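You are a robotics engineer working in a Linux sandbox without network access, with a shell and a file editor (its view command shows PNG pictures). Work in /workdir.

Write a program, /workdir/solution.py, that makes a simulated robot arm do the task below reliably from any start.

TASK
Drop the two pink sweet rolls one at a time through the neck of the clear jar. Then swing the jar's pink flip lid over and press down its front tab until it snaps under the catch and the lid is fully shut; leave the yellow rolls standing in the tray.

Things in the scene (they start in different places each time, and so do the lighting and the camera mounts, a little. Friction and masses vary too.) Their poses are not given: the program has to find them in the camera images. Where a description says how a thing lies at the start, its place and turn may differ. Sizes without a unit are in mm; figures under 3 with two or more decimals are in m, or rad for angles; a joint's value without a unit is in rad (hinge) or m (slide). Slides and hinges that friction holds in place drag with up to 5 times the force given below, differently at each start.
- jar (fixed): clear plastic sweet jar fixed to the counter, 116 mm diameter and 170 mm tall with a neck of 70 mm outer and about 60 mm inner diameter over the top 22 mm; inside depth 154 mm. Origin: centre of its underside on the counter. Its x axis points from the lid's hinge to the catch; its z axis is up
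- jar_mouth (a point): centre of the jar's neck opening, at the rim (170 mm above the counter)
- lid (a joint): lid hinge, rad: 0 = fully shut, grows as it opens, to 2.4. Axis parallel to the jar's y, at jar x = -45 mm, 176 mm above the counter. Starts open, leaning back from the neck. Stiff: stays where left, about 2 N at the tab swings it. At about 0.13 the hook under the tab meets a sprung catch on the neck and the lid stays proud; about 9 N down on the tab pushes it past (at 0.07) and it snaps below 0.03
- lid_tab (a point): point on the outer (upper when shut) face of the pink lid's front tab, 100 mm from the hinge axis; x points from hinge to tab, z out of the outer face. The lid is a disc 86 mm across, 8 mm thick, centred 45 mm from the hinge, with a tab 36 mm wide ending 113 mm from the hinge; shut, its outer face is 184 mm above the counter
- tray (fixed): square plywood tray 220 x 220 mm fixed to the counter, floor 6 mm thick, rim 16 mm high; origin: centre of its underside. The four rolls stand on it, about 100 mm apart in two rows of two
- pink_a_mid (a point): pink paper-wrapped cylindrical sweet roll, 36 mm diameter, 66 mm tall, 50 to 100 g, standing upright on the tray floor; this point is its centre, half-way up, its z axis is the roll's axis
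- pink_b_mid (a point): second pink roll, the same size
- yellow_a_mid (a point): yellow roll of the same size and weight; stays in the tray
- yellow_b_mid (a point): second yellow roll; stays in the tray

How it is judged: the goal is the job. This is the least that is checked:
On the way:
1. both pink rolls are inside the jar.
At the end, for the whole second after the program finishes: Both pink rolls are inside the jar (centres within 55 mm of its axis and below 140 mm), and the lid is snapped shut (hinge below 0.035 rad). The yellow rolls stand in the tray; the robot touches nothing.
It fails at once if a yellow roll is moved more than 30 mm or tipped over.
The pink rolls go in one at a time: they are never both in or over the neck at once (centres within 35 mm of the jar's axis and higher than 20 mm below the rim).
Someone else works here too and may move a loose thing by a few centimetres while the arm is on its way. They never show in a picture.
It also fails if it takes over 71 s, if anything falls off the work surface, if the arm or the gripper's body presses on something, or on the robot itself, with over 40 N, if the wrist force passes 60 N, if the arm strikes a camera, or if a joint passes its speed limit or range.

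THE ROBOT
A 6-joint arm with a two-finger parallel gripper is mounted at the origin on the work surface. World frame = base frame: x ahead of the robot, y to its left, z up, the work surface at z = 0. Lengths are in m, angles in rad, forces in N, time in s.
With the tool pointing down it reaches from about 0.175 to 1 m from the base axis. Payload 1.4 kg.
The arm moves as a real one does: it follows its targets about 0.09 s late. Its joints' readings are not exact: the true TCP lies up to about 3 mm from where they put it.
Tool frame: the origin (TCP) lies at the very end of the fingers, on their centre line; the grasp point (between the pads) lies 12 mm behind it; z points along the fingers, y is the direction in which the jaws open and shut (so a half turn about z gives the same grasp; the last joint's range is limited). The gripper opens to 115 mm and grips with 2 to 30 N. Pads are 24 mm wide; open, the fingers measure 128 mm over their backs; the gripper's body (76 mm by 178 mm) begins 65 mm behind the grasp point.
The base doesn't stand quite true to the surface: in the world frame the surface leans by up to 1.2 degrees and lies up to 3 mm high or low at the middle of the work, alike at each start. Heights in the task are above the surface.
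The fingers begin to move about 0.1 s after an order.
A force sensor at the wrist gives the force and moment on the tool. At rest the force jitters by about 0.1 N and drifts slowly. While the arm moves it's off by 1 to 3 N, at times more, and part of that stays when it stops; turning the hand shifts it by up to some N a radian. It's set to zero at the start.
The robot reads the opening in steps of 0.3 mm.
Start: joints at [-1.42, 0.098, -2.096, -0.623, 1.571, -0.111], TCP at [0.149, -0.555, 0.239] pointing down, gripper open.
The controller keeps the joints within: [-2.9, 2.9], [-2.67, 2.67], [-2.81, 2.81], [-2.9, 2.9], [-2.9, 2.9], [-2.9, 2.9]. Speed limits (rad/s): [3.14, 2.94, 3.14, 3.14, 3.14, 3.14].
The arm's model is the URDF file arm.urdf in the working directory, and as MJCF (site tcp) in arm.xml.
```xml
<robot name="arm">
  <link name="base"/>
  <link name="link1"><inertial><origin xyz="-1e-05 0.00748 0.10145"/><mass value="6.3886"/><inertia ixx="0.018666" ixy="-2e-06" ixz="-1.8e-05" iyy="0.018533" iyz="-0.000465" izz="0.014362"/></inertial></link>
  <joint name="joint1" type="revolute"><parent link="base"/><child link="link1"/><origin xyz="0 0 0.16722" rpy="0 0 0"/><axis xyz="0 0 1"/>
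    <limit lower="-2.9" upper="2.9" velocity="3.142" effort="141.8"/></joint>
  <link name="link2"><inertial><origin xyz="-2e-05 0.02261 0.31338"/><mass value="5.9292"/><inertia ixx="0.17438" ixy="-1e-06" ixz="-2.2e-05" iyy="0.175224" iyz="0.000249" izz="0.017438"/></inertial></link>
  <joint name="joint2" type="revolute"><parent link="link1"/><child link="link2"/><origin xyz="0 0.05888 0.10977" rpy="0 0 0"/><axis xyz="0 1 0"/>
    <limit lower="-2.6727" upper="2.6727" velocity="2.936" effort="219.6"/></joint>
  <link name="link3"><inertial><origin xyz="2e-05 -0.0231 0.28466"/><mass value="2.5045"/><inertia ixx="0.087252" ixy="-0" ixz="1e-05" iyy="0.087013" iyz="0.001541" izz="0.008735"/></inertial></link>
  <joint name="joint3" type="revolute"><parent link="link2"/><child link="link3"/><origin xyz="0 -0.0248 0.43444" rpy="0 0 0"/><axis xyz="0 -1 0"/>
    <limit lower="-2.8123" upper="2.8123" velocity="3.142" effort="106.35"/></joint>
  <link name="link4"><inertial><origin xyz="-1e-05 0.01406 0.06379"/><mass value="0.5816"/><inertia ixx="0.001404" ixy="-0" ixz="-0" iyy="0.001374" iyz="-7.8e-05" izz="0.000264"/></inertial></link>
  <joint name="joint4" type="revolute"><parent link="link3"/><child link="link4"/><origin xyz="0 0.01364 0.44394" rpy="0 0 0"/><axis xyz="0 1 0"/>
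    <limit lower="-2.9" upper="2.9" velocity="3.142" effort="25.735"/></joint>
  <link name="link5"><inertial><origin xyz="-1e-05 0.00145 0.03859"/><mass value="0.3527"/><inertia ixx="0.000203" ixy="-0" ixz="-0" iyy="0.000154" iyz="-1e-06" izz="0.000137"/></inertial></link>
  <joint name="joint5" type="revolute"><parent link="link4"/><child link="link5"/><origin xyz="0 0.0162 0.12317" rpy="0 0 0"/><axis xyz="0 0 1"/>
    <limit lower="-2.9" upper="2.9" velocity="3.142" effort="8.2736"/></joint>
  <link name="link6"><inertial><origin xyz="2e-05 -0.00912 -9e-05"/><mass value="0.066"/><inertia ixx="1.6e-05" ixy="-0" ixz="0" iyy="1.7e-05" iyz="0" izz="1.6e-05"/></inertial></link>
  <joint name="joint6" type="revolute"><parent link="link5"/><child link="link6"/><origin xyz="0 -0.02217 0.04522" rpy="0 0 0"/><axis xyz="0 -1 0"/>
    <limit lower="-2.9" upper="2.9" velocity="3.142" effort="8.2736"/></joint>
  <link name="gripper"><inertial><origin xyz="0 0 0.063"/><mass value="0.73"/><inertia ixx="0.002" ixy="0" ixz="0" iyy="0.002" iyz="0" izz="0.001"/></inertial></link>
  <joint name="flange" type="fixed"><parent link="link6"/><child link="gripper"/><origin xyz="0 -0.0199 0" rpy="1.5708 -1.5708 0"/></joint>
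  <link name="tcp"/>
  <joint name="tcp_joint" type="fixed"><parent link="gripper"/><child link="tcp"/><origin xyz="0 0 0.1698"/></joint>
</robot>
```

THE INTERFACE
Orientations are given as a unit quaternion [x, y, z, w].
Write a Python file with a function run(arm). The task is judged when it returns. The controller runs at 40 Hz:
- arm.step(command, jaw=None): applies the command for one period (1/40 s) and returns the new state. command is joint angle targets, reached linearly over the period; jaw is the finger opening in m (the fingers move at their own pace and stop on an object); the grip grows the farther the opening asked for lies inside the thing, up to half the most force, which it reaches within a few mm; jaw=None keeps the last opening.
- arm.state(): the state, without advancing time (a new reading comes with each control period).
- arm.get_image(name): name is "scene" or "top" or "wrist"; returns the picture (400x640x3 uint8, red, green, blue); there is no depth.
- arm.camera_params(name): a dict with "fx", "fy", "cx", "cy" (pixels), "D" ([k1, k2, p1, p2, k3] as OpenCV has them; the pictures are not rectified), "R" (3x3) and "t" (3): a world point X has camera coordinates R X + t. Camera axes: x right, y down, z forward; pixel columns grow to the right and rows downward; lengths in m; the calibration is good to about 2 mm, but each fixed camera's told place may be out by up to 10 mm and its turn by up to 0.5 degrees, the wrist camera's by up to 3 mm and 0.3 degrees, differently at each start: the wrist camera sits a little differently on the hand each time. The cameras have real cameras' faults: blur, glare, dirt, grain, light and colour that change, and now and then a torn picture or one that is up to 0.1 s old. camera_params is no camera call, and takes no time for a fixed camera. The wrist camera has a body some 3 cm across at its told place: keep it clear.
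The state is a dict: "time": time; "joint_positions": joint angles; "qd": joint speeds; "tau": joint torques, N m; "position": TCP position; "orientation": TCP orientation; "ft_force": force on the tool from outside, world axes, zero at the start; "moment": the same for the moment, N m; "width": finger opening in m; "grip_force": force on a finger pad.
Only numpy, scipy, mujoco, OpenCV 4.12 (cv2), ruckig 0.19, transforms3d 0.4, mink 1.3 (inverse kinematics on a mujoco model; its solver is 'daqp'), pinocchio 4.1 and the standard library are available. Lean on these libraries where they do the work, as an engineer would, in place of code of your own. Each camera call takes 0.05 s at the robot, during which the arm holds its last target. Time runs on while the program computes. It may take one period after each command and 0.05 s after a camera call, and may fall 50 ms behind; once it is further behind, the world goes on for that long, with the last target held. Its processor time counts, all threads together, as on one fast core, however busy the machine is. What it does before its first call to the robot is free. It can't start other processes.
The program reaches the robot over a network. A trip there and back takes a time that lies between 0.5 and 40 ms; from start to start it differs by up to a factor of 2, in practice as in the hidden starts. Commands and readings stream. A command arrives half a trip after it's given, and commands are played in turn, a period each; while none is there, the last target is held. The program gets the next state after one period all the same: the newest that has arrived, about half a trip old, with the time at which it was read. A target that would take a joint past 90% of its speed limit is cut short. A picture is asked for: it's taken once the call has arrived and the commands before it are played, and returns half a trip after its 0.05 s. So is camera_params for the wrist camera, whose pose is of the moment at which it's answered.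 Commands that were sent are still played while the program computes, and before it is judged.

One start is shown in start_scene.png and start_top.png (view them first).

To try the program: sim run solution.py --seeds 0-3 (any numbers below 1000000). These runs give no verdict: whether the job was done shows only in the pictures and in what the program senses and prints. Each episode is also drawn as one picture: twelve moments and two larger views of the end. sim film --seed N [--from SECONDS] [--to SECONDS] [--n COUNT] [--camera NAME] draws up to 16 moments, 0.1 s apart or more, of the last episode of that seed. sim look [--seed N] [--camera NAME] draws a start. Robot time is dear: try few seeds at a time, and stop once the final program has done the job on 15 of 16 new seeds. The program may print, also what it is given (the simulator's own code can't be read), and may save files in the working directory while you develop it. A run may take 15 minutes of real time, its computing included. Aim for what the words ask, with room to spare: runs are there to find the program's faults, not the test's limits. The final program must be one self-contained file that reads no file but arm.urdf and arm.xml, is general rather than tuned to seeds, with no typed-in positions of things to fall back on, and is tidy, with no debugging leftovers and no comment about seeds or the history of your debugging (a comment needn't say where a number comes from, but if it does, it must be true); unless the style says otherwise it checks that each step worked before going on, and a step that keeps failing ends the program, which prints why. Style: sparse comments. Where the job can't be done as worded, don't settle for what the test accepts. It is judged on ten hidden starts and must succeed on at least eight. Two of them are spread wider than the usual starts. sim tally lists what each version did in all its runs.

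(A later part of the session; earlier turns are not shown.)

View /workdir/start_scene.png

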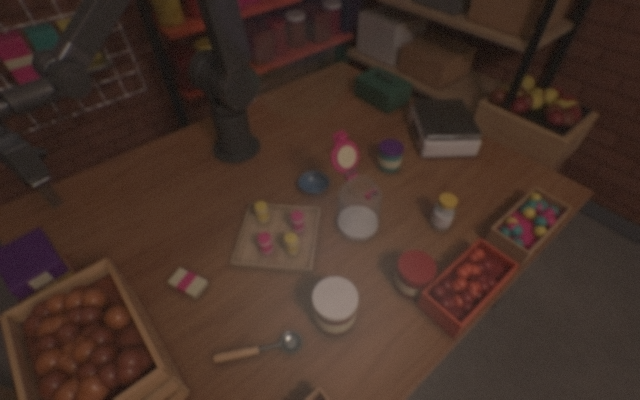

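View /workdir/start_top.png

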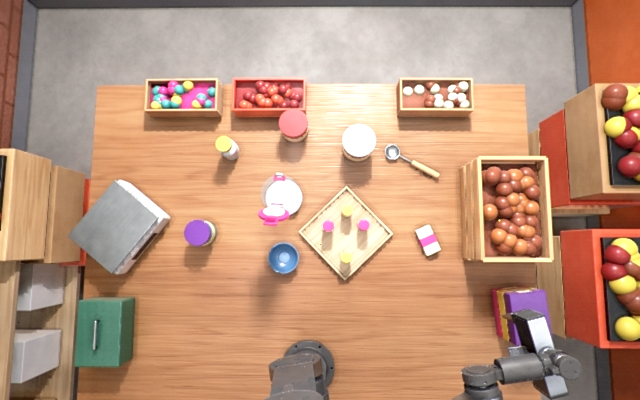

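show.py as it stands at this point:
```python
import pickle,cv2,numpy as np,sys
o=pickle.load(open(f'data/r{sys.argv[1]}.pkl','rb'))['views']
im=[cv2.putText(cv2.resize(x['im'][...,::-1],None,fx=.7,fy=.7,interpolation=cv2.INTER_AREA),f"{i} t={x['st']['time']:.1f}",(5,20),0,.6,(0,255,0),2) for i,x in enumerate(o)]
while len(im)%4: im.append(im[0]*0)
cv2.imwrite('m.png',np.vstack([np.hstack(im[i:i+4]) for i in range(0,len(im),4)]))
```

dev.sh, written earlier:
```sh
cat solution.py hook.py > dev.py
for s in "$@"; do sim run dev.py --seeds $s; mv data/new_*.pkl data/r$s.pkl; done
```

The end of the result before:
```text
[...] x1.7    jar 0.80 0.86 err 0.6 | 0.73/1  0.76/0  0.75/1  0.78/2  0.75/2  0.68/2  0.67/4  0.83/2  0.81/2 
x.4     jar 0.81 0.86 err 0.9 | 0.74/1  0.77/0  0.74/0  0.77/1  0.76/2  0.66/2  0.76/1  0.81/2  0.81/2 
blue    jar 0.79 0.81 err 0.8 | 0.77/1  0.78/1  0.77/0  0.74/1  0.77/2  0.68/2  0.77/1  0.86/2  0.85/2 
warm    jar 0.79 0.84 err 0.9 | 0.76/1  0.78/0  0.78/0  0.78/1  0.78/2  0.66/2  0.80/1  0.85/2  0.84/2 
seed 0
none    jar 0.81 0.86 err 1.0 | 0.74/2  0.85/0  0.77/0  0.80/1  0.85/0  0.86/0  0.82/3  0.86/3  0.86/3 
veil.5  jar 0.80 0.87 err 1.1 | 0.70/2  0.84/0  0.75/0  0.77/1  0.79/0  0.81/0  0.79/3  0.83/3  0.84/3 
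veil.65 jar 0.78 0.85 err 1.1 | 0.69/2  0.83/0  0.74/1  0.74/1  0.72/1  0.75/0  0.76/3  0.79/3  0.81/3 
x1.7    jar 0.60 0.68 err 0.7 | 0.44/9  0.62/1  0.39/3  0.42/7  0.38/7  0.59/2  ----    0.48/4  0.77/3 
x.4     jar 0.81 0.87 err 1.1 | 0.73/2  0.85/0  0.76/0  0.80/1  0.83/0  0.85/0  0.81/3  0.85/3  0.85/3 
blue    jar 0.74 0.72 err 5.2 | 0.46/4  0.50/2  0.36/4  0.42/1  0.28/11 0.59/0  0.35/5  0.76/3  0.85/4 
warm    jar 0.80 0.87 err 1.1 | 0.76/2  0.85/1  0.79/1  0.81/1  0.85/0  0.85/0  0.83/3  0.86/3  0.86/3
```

```bash
cd /workdir; awk 'length>120' solution.py; cat solution.py hook.py > dev.py; echo "Jar.hand_lean=0.28" >> dev.py; sim run dev.py --seeds 201; mv data/new_*.pkl data/r201.pkl; python show.py 201; python - <<E
import pickle,numpy as np
s=np.array(pickle.load(open('data/r201.pkl','rb'))['steps']); t=s[:,0]; f=s[:,9:12]
print([round(float(np.linalg.norm(f[(t>=a)&(t<a+2)],axis=1).max()),1) for a in range(0,int(t[-1]),2)])
E
```

View /workdir/m.png

```text
seed 201: ran (51.13 s, 1.18 s of it while the program computed)
  peaks (forces smoothed over 0.04 s; joint_speed as a share of its limit): {'wrist_N': 31.94, 'joint_speed': 0.43}
  printed:
    [  9.1 s] jar at [0.541, 0.099, -0.001], turned 0.43, lid at 1.83, match 0.86
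    [ 11.9 s] pink rolls at [[0.604, -0.082, -0.002], [0.672, -0.142, -0.002]], yellow at [[0.658, -0.044, -0.002], [0.589, -0.155, -0.002]]
    [ 23.9 s] roll dropped: 12 cm^2 of pink in the jar
    [ 36.1 s] roll dropped: 23 cm^2 of pink in the jar
    [ 48.8 s] pressed with 24 N to +0.6 mm from the shut height; the tab stayed down
    [ 48.8 s] done
seed 201 drawn, picture: /workdir/pics/film_22_201.png
1 run
[3.2, 2.6, 2.4, 2.4, 3.1, 2.4, 2.5, 2.1, 1.1, 3.3, 2.3, 3.1, 2.3, 2.3, 1.3, 3.4, 2.5, 2.3, 2.2, 2.5, 3.1, 2.2, 6.5, 32.4, 2.3]
```

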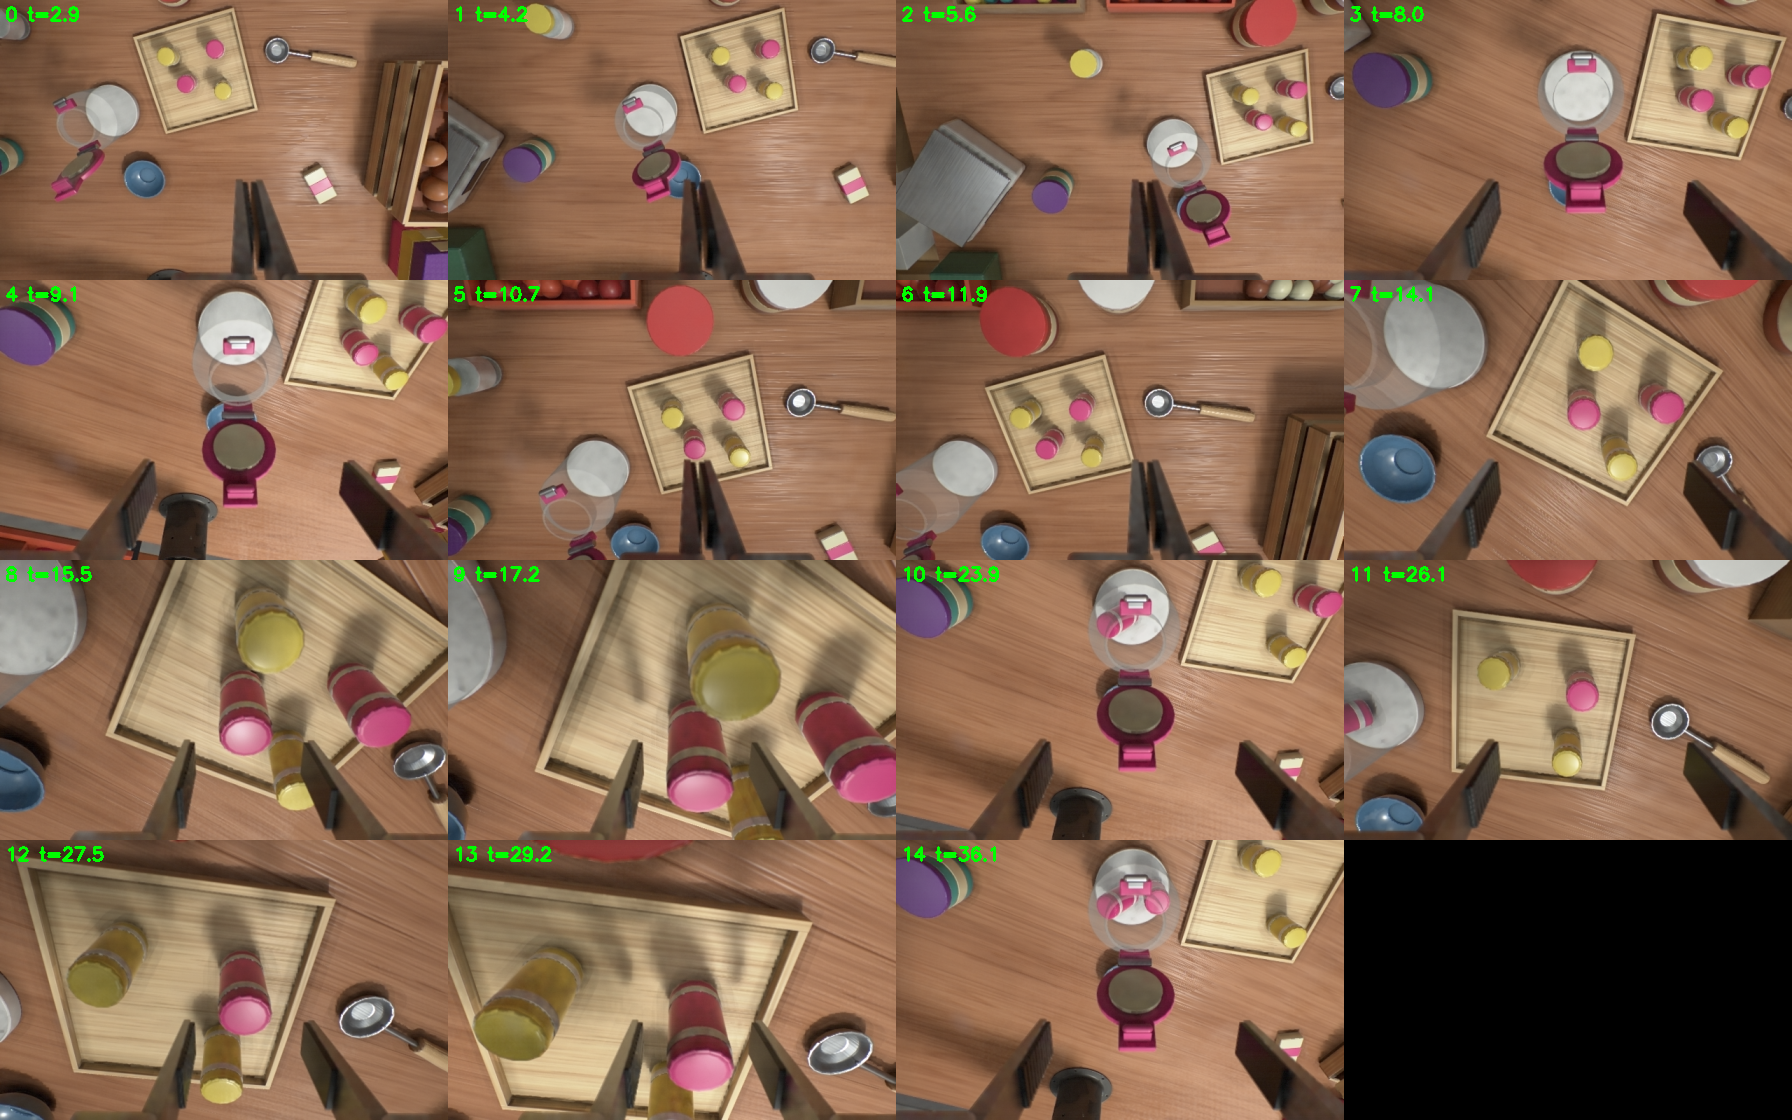

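```bash
cd /workdir; md5sum solution.py; sim run solution.py --seeds 300-305 | tee f1.log | grep -v drawn
```

```text
0f51b0a9fb820b8c0d35502b47b77dc5  solution.py
seed 300: ran (52.24 s, 1.41 s of it while the program computed)
  peaks (forces smoothed over 0.04 s; joint_speed as a share of its limit): {'wrist_N': 28.22, 'joint_speed': 0.58}
  printed:
    [  9.2 s] jar at [0.511, 0.155, -0.0], turned -0.62, lid at 2.00, match 0.85
    [ 12.1 s] pink rolls at [[0.567, -0.112, 0.001], [0.588, -0.173, 0.001]], yellow at [[0.514, -0.243, 0.001], [0.487, -0.153, 0.001]]
    [ 24.6 s] roll dropped: 11 cm^2 of pink in the jar
    [ 36.9 s] roll dropped: 25 cm^2 of pink in the jar
    [ 50.0 s] pressed with 24 N to +0.3 mm from the shut height; the tab stayed down
    [ 50.0 s] done
seed 301: ran (52.83 s, 1.43 s of it while the program computed)
  peaks (forces smoothed over 0.04 s; joint_speed as a share of its limit): {'wrist_N': 25.51, 'joint_speed': 0.52}
  printed:
    [  9.2 s] jar at [0.657, 0.077, -0.001], turned 0.14, lid at 1.83, match 0.82
    [ 12.2 s] pink rolls at [[0.542, -0.268, 0.002], [0.457, -0.212, 0.002]], yellow at [[0.412, -0.295, 0.002], [0.505, -0.343, 0.002]]
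    [ 24.2 s] roll dropped: 10 cm^2 of pink in the jar
    [ 36.6 s] roll dropped: 19 cm^2 of pink in the jar
    [ 50.5 s] pressed with 24 N to -0.2 mm from the shut height; the tab stayed down
    [ 50.5 s] done
seed 302: ran (52.65 s, 1.48 s of it while the program computed)
  peaks (forces smoothed over 0.04 s; joint_speed as a share of its limit): {'wrist_N': 30.96, 'joint_speed': 0.51}
  printed:
    [  9.3 s] jar at [0.616, 0.141, -0.001], turned -0.40, lid at 2.21, match 0.81
    [ 12.3 s] pink rolls at [[0.49, -0.098, 0.002], [0.481, -0.193, 0.002]], yellow at [[0.568, -0.21, 0.002], [0.574, -0.114, 0.002]]
    [ 24.5 s] roll dropped: 13 cm^2 of pink in the jar
    [ 37.0 s] roll dropped: 26 cm^2 of pink in the jar
    [ 50.4 s] pressed with 24 N to +0.2 mm from the shut height; the tab stayed down
    [ 50.4 s] done
seed 303: ran (52.14 s, 1.48 s of it while the program computed)
  peaks (forces smoothed over 0.04 s; joint_speed as a share of its limit): {'wrist_N': 26.64, 'joint_speed': 0.56}
  printed:
    [  9.2 s] jar at [0.597, 0.083, -0.001], turned 0.19, lid at 2.22, match 0.83
    [ 12.1 s] pink rolls at [[0.481, -0.234, 0.003], [0.424, -0.184, 0.003]], yellow at [[0.545, -0.261, 0.003], [0.515, -0.162, 0.003]]
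    [ 23.8 s] roll dropped: 11 cm^2 of pink in the jar
    [ 36.1 s] roll dropped: 19 cm^2 of pink in the jar
    [ 49.9 s] pressed with 24 N to +0.2 mm from the shut height; the tab stayed down
    [ 49.9 s] done
seed 304: ran (54.07 s, 1.3 s of it while the program computed)
  peaks (forces smoothed over 0.04 s; joint_speed as a share of its limit): {'wrist_N': 25.95, 'joint_speed': 0.55}
  printed:
    [  9.0 s] jar at [0.65, 0.162, -0.002], turned 0.35, lid at 1.91, match 0.77
    [ 12.4 s] pink rolls at [[0.401, -0.24, 0.001], [0.418, -0.35, 0.001]], yellow at [[0.487, -0.296, 0.001], [0.346, -0.308, 0.001]]
    [ 24.8 s] roll dropped: 17 cm^2 of pink in the jar
    [ 38.2 s] roll dropped: 26 cm^2 of pink in the jar
    [ 51.8 s] pressed with 24 N to +1.1 mm from the shut height; the tab stayed down
    [ 51.8 s] done
seed 305: ran (51.59 s, 1.27 s of it while the program computed)
  peaks (forces smoothed over 0.04 s; joint_speed as a share of its limit): {'wrist_N': 25.65, 'joint_speed': 0.51}
  printed:
    [  8.8 s] jar at [0.643, 0.154, -0.002], turned -0.06, lid at 2.20, match 0.85
    [ 11.5 s] pink rolls at [[0.57, -0.185, -0.001], [0.629, -0.106, -0.001]], yellow at [[0.547, -0.098, -0.001], [0.637, -0.209, -0.001]]
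    [ 23.4 s] roll dropped: 10 cm^2 of pink in the jar
    [ 35.4 s] roll dropped: 23 cm^2 of pink in the jar
    [ 49.3 s] pressed with 24 N to +1.5 mm from the shut height; the tab stayed down
    [ 49.3 s] done
6 run
```

```bash
cd /workdir; sim run solution.py --seeds 306-310 | tee f2.log | grep -v drawn
```

```text
seed 306: ran (53.47 s, 1.42 s of it while the program computed)
  peaks (forces smoothed over 0.04 s; joint_speed as a share of its limit): {'wrist_N': 27.45, 'joint_speed': 0.45}
  printed:
    [  9.3 s] jar at [0.54, 0.125, -0.001], turned 0.21, lid at 2.21, match 0.83
    [ 12.4 s] pink rolls at [[0.557, -0.322, -0.0], [0.49, -0.289, -0.0]], yellow at [[0.475, -0.216, -0.0], [0.586, -0.231, -0.0]]
    [ 25.1 s] roll dropped: 11 cm^2 of pink in the jar
    [ 37.7 s] roll dropped: 22 cm^2 of pink in the jar
    [ 51.2 s] pressed with 24 N to +0.9 mm from the shut height; the tab stayed down
    [ 51.2 s] done
seed 307: ran (54.03 s, 1.48 s of it while the program computed)
  peaks (forces smoothed over 0.04 s; joint_speed as a share of its limit): {'wrist_N': 25.57, 'joint_speed': 0.59}
  printed:
    [  9.4 s] jar at [0.488, 0.116, -0.002], turned -0.73, lid at 2.26, match 0.85
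    [ 12.7 s] pink rolls at [[0.441, -0.168, 0.002], [0.399, -0.237, 0.002]], yellow at [[0.458, -0.264, 0.002], [0.374, -0.168, 0.002]]
    [ 25.5 s] roll dropped: 13 cm^2 of pink in the jar
    [ 38.0 s] roll dropped: 28 cm^2 of pink in the jar
    [ 51.7 s] pressed with 24 N to +2.1 mm from the shut height; the tab stayed down
    [ 51.7 s] done
seed 308: ran (53.62 s, 1.42 s of it while the program computed)
  peaks (forces smoothed over 0.04 s; joint_speed as a share of its limit): {'wrist_N': 25.48, 'joint_speed': 0.46}
  printed:
    [  9.2 s] jar at [0.536, 0.091, -0.001], turned 0.16, lid at 2.13, match 0.83
    [ 12.3 s] pink rolls at [[0.493, -0.247, 0.002], [0.532, -0.386, 0.002]], yellow at [[0.43, -0.324, 0.002], [0.571, -0.315, 0.002]]
    [ 24.5 s] roll dropped: 11 cm^2 of pink in the jar
    [ 37.3 s] roll dropped: 23 cm^2 of pink in the jar
    [ 51.3 s] pressed with 24 N to +0.5 mm from the shut height; the tab stayed down
    [ 51.3 s] done
seed 309: ran (54.08 s, 1.28 s of it while the program computed)
  peaks (forces smoothed over 0.04 s; joint_speed as a share of its limit): {'wrist_N': 30.94, 'joint_speed': 0.57}
  printed:
    [  9.1 s] jar at [0.621, 0.238, -0.002], turned -0.50, lid at 2.01, match 0.82
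    [ 12.3 s] pink rolls at [[0.492, -0.307, 0.002], [0.503, -0.238, 0.002]], yellow at [[0.394, -0.289, 0.002], [0.418, -0.187, 0.002]]
    [ 25.5 s] roll dropped: 5 cm^2 of pink in the jar
    [ 38.6 s] roll dropped: 18 cm^2 of pink in the jar
    [ 51.8 s] pressed with 24 N to +1.1 mm from the shut height; the tab stayed down
    [ 51.8 s] done
seed 310: ran (52.62 s, 1.31 s of it while the program computed)
  peaks (forces smoothed over 0.04 s; joint_speed as a share of its limit): {'wrist_N': 32.02, 'joint_speed': 0.54}
  printed:
    [  9.3 s] jar at [0.617, 0.184, -0.002], turned 0.83, lid at 2.25, match 0.88
    [ 12.3 s] pink rolls at [[0.633, -0.062, 0.001], [0.63, -0.155, 0.001]], yellow at [[0.549, -0.025, 0.001], [0.537, -0.118, 0.001]]
    [ 24.3 s] roll dropped: 18 cm^2 of pink in the jar
    [ 36.8 s] roll dropped: 29 cm^2 of pink in the jar
    [ 50.3 s] pressed with 24 N to +0.8 mm from the shut height; the tab stayed down
    [ 50.3 s] done
5 run
```

```bash
cd /workdir; sim run solution.py --seeds 311-315 | tee f3.log | grep -v drawn; sim tally; python - <<'E'
import re,cv2,numpy as np
fs=re.findall(r'picture: (\S+)',open('f1.log').read()+open('f2.log').read()+open('f3.log').read())
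T=[]
for f in fs:
    im=cv2.imread(f); a=cv2.resize(im[675:,:600],None,fx=.55,fy=.55,interpolation=cv2.INTER_AREA); b=cv2.resize(im[520:644,1000:1150],(300,a.shape[0]),interpolation=cv2.INTER_CUBIC)
    T.append(cv2.putText(np.hstack([a,b]),f[-7:-4],(340,20),0,.7,(0,255,0),2))
for k in (0,1): cv2.imwrite(f'e{k}.png',np.vstack([np.hstack(T[i:i+2]) for i in range(8*k,8*k+8,2)]))
E
```

View /workdir/e0.png

View /workdir/e1.png

```text
seed 311: ran (54.24 s, 1.38 s of it while the program computed)
  peaks (forces smoothed over 0.04 s; joint_speed as a share of its limit): {'wrist_N': 27.86, 'joint_speed': 0.57}
  printed:
    [  9.0 s] jar at [0.698, 0.111, -0.002], turned 0.55, lid at 2.08, match 0.85
    [ 12.2 s] pink rolls at [[0.499, -0.285, 0.0], [0.544, -0.343, 0.0]], yellow at [[0.598, -0.249, 0.0], [0.502, -0.219, 0.0]]
    [ 25.6 s] roll dropped: 12 cm^2 of pink in the jar
    [ 38.5 s] roll dropped: 17 cm^2 of pink in the jar
    [ 52.0 s] pressed with 24 N to +1.1 mm from the shut height; the tab stayed down
    [ 52.0 s] done
seed 312: ran (55.94 s, 1.33 s of it while the program computed)
  peaks (forces smoothed over 0.04 s; joint_speed as a share of its limit): {'wrist_N': 29.07, 'joint_speed': 0.59}
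  printed:
    [  9.1 s] jar at [0.532, 0.11, -0.001], turned -0.35, lid at 2.16, match 0.87
    [ 11.9 s] pink rolls at [[0.53, -0.141, 0.003], [0.456, -0.078, 0.003]], yellow at [[0.552, -0.08, 0.003], [0.447, -0.185, 0.003]]
    [ 28.5 s] roll dropped: 10 cm^2 of pink in the jar
    [ 40.4 s] roll dropped: 23 cm^2 of pink in the jar
    [ 53.6 s] pressed with 24 N to +0.6 mm from the shut height; the tab stayed down
    [ 53.6 s] done
seed 313: ran (51.38 s, 1.32 s of it while the program computed)
  peaks (forces smoothed over 0.04 s; joint_speed as a share of its limit): {'wrist_N': 29.0, 'joint_speed': 0.49}
  printed:
    [  9.0 s] jar at [0.598, 0.082, -0.0], turned -0.01, lid at 2.04, match 0.87
    [ 11.6 s] pink rolls at [[0.557, -0.091, 0.002], [0.628, -0.09, 0.002]], yellow at [[0.669, -0.182, 0.002], [0.555, -0.191, 0.002]]
    [ 23.3 s] roll dropped: 10 cm^2 of pink in the jar
    [ 35.9 s] roll dropped: 16 cm^2 of pink in the jar
    [ 49.1 s] pressed with 24 N to -0.5 mm from the shut height; the tab stayed down
    [ 49.1 s] done
seed 314: ran (23.54 s, 1.55 s of it while the program computed)
  peaks (forces smoothed over 0.04 s; joint_speed as a share of its limit): {'wrist_N': 1.46, 'joint_speed': 0.59}
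  printed:
    [  9.1 s] jar at [0.691, 0.163, 0.0], turned -0.42, lid at 1.90, match 0.79
    [ 21.7 s] stopped: could not find the four rolls
seed 315: ran (54.04 s, 1.07 s of it while the program computed)
  peaks (forces smoothed over 0.04 s; joint_speed as a share of its limit): {'wrist_N': 30.22, 'joint_speed': 0.62}
  printed:
    [  8.8 s] jar at [0.617, 0.262, -0.001], turned 0.05, lid at 2.20, match 0.84
    [ 11.9 s] pink rolls at [[0.494, -0.127, 0.004], [0.428, -0.123, 0.004]], yellow at [[0.355, -0.102, 0.004], [0.415, -0.192, 0.004]]
    [ 23.9 s] roll dropped: 11 cm^2 of pink in the jar
    [ 38.2 s] roll dropped: 21 cm^2 of pink in the jar
    [ 51.7 s] pressed with 24 N to +0.0 mm from the shut height; the tab stayed down
    [ 51.7 s] done
5 run
version 1, probe.py: 1 runs, on seeds 0; peak wrist force 0 N, highest fall 0 mm
version 2, collect.py: 3 runs, on seeds 0,3,9; peak wrist force 1 N, highest fall 0 mm
version 3, dev.py: 1 runs, on seeds 3; peak wrist force 21 N, highest fall 84 mm
version 4, dev.py: 1 runs, on seeds 0; peak wrist force 28 N, highest fall 92 mm
version 5, dev.py: 3 runs, on seeds 6,28-29; peak wrist force 31 N, highest fall 104 mm
version 6, solution.py: 4 runs, on seeds 100-103; peak wrist force 32 N, highest fall 92 mm
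version 7, dev.py: 1 runs, on seeds 47; peak wrist force 30 N, highest fall 92 mm
version 8, solution.py: 5 runs, on seeds 200-204; peak wrist force 32 N, highest fall 92 mm
version 9, dev.py: 2 runs, on seeds 203-204; peak wrist force 2 N, highest fall 0 mm
version 10, dev.py: 1 runs, on seeds 201; peak wrist force 32 N, highest fall 81 mm
version 11, solution.py as it stands: 16 runs, on seeds 300-315; peak wrist force 32 N, highest fall 104 mm
```

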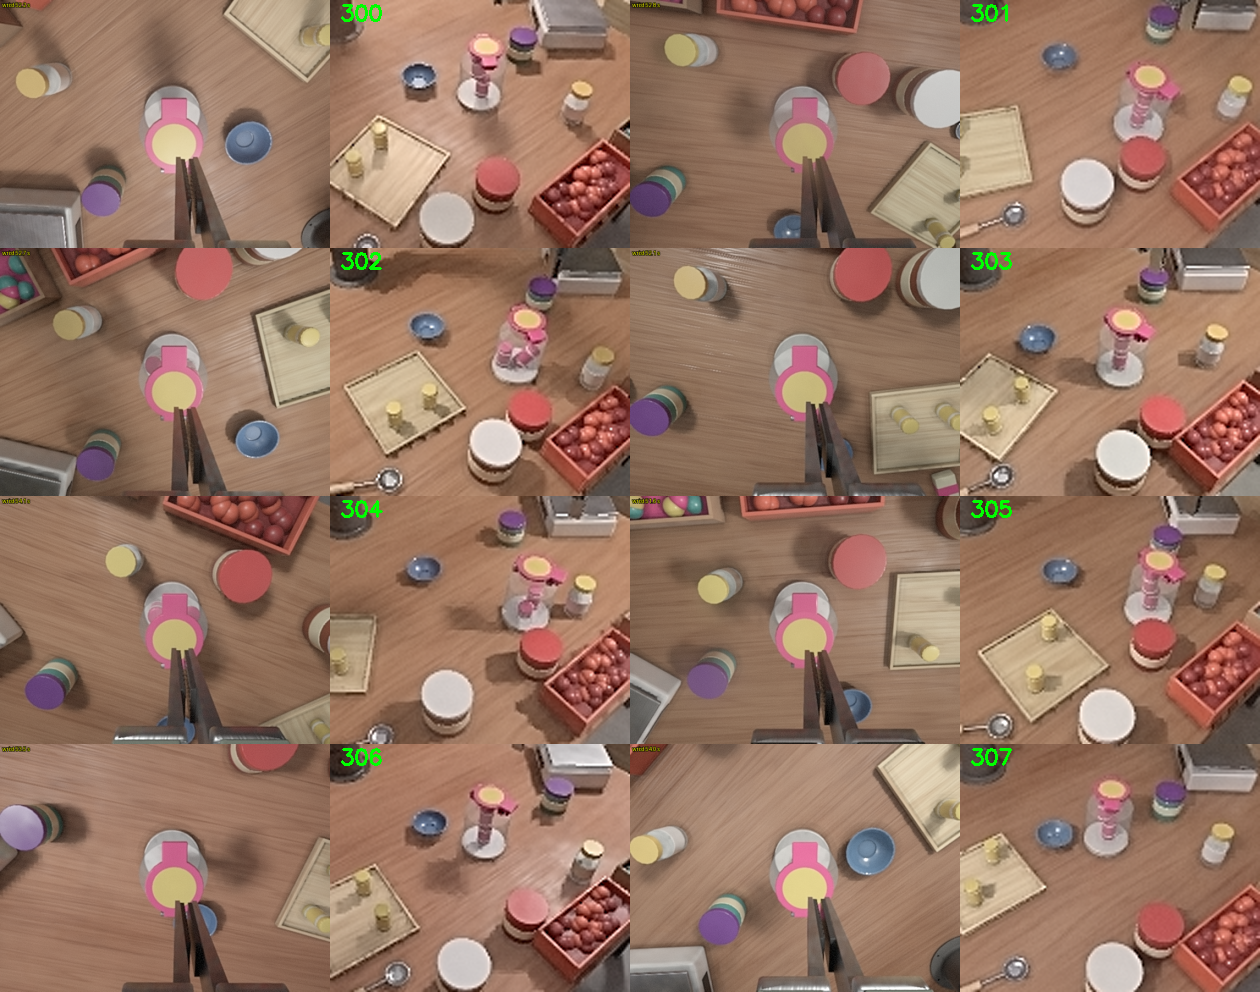

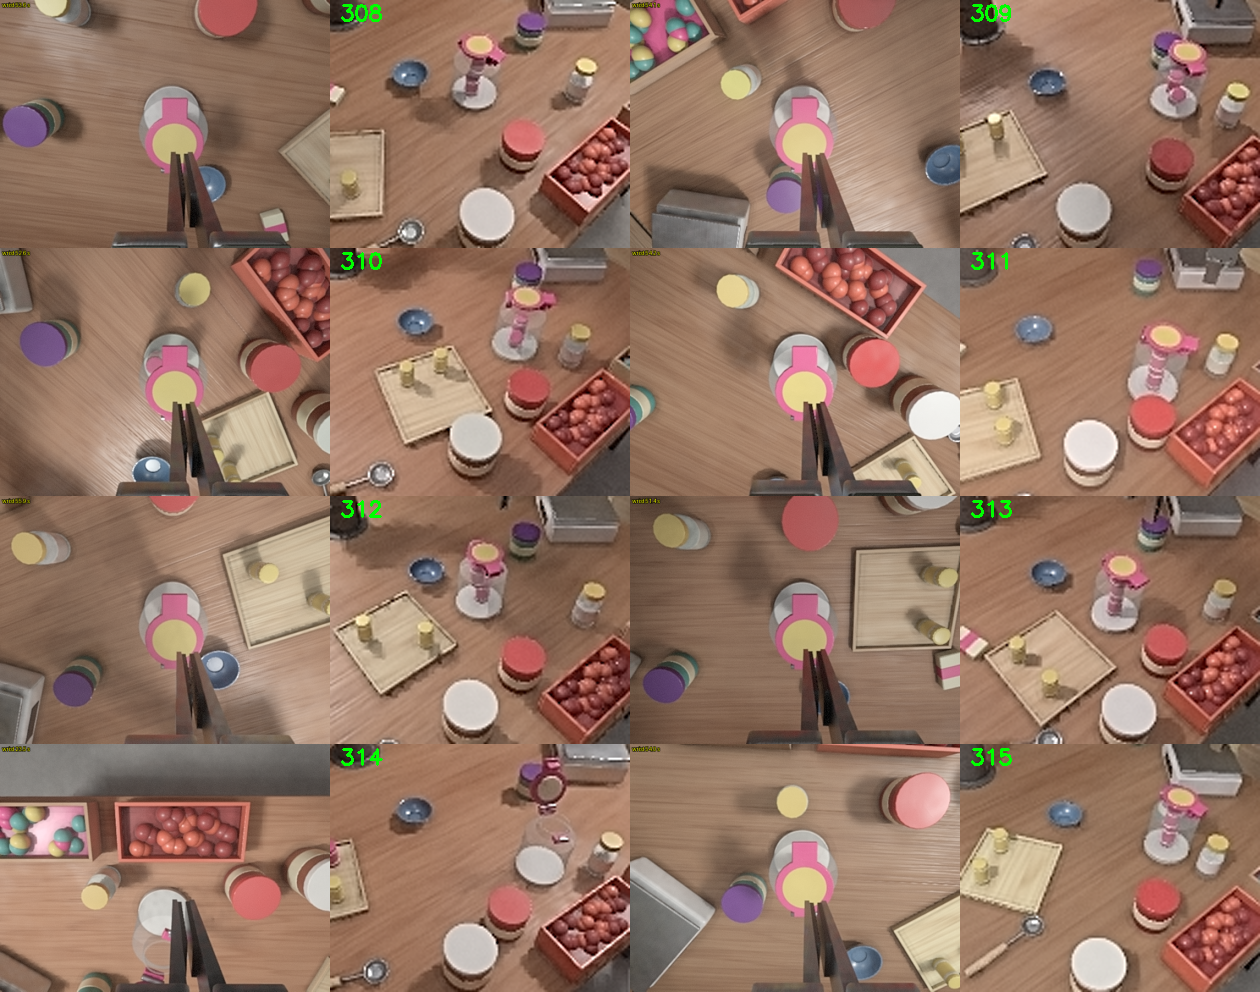

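```bash
cd /workdir; sim film --seed 314 --from 2.8 --to 21.7 --n 16 --camera wrist; sim film --seed 312 --from 11.8 --to 23 --n 12 --camera wrist; ls -t pics | head -2
```

```text
picture: /workdir/pics/part_1_314.png
picture: /workdir/pics/part_2_312.png
part_2_312.png
part_1_314.png
```

View /workdir/pics/part_1_314.png

View /workdir/pics/part_2_312.png

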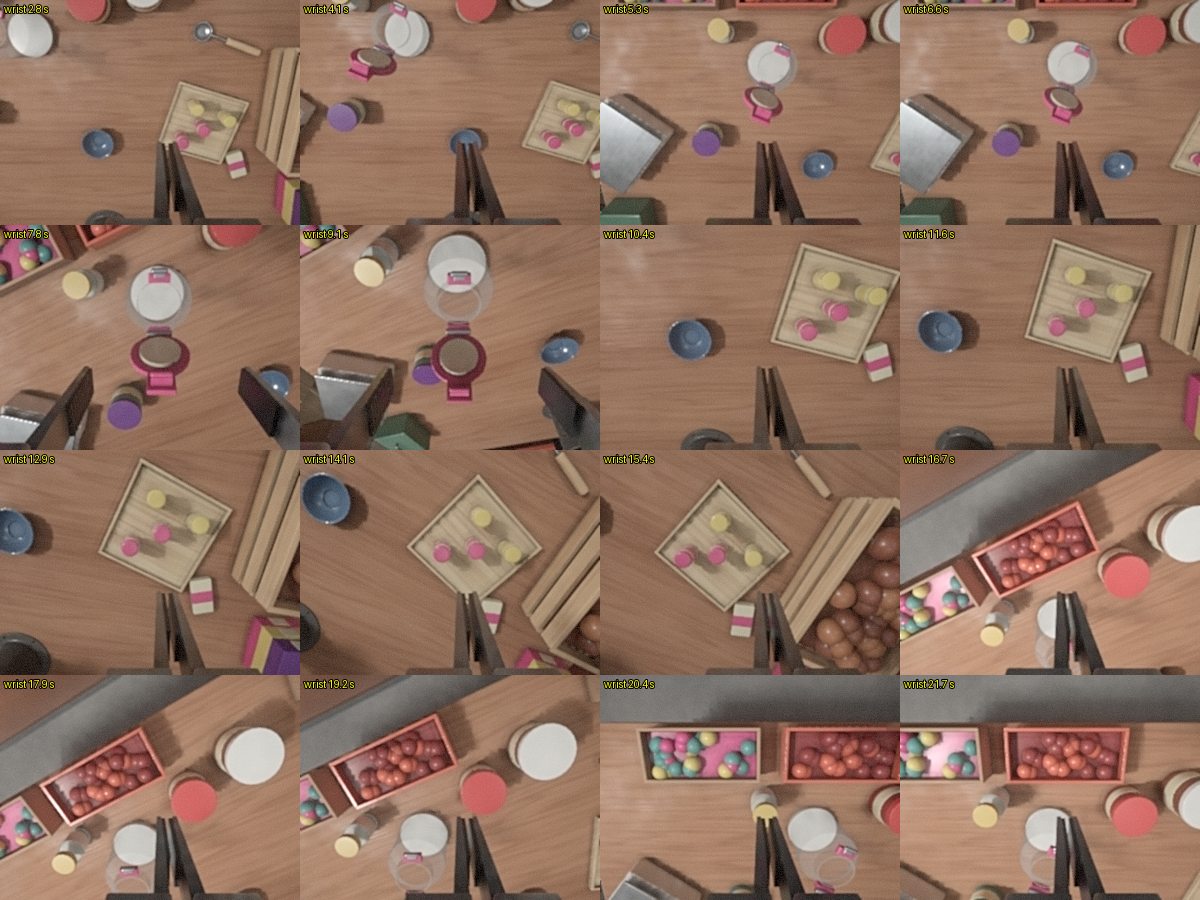

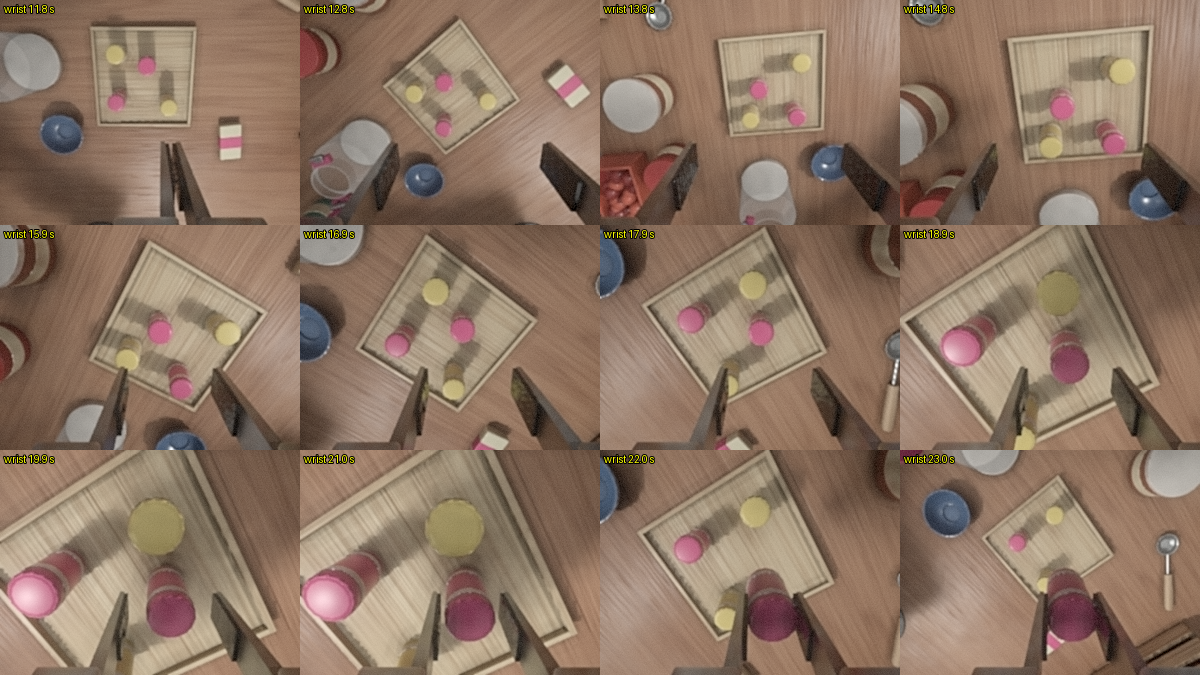

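```bash
cd /workdir; f=$(sim look --seed 314 --camera wrist | awk '{print $2}'); cp $f m.png; md5sum solution.py; grep -nE "open\(|pickle|seed" solution.py; rm -rf dev.py ed.py hook.py dev.sh probe.py collect.py base.py fitroll.py fitshape.py off.py mc.py conv.py stress.py show.py tr.py __pycache__ e0.png e1.png m[0-9]*.png; ls
```

View /workdir/m.png

```text
0f51b0a9fb820b8c0d35502b47b77dc5  solution.py
arm.urdf
arm.xml
data
f1.log
f2.log
f3.log
m.png
pics
solution.py
start_scene.png
start_top.png
```

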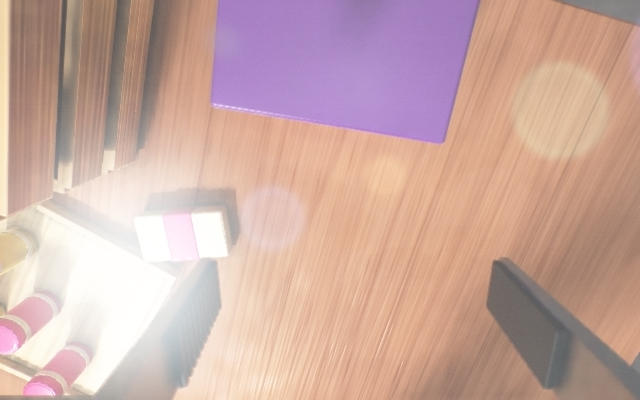

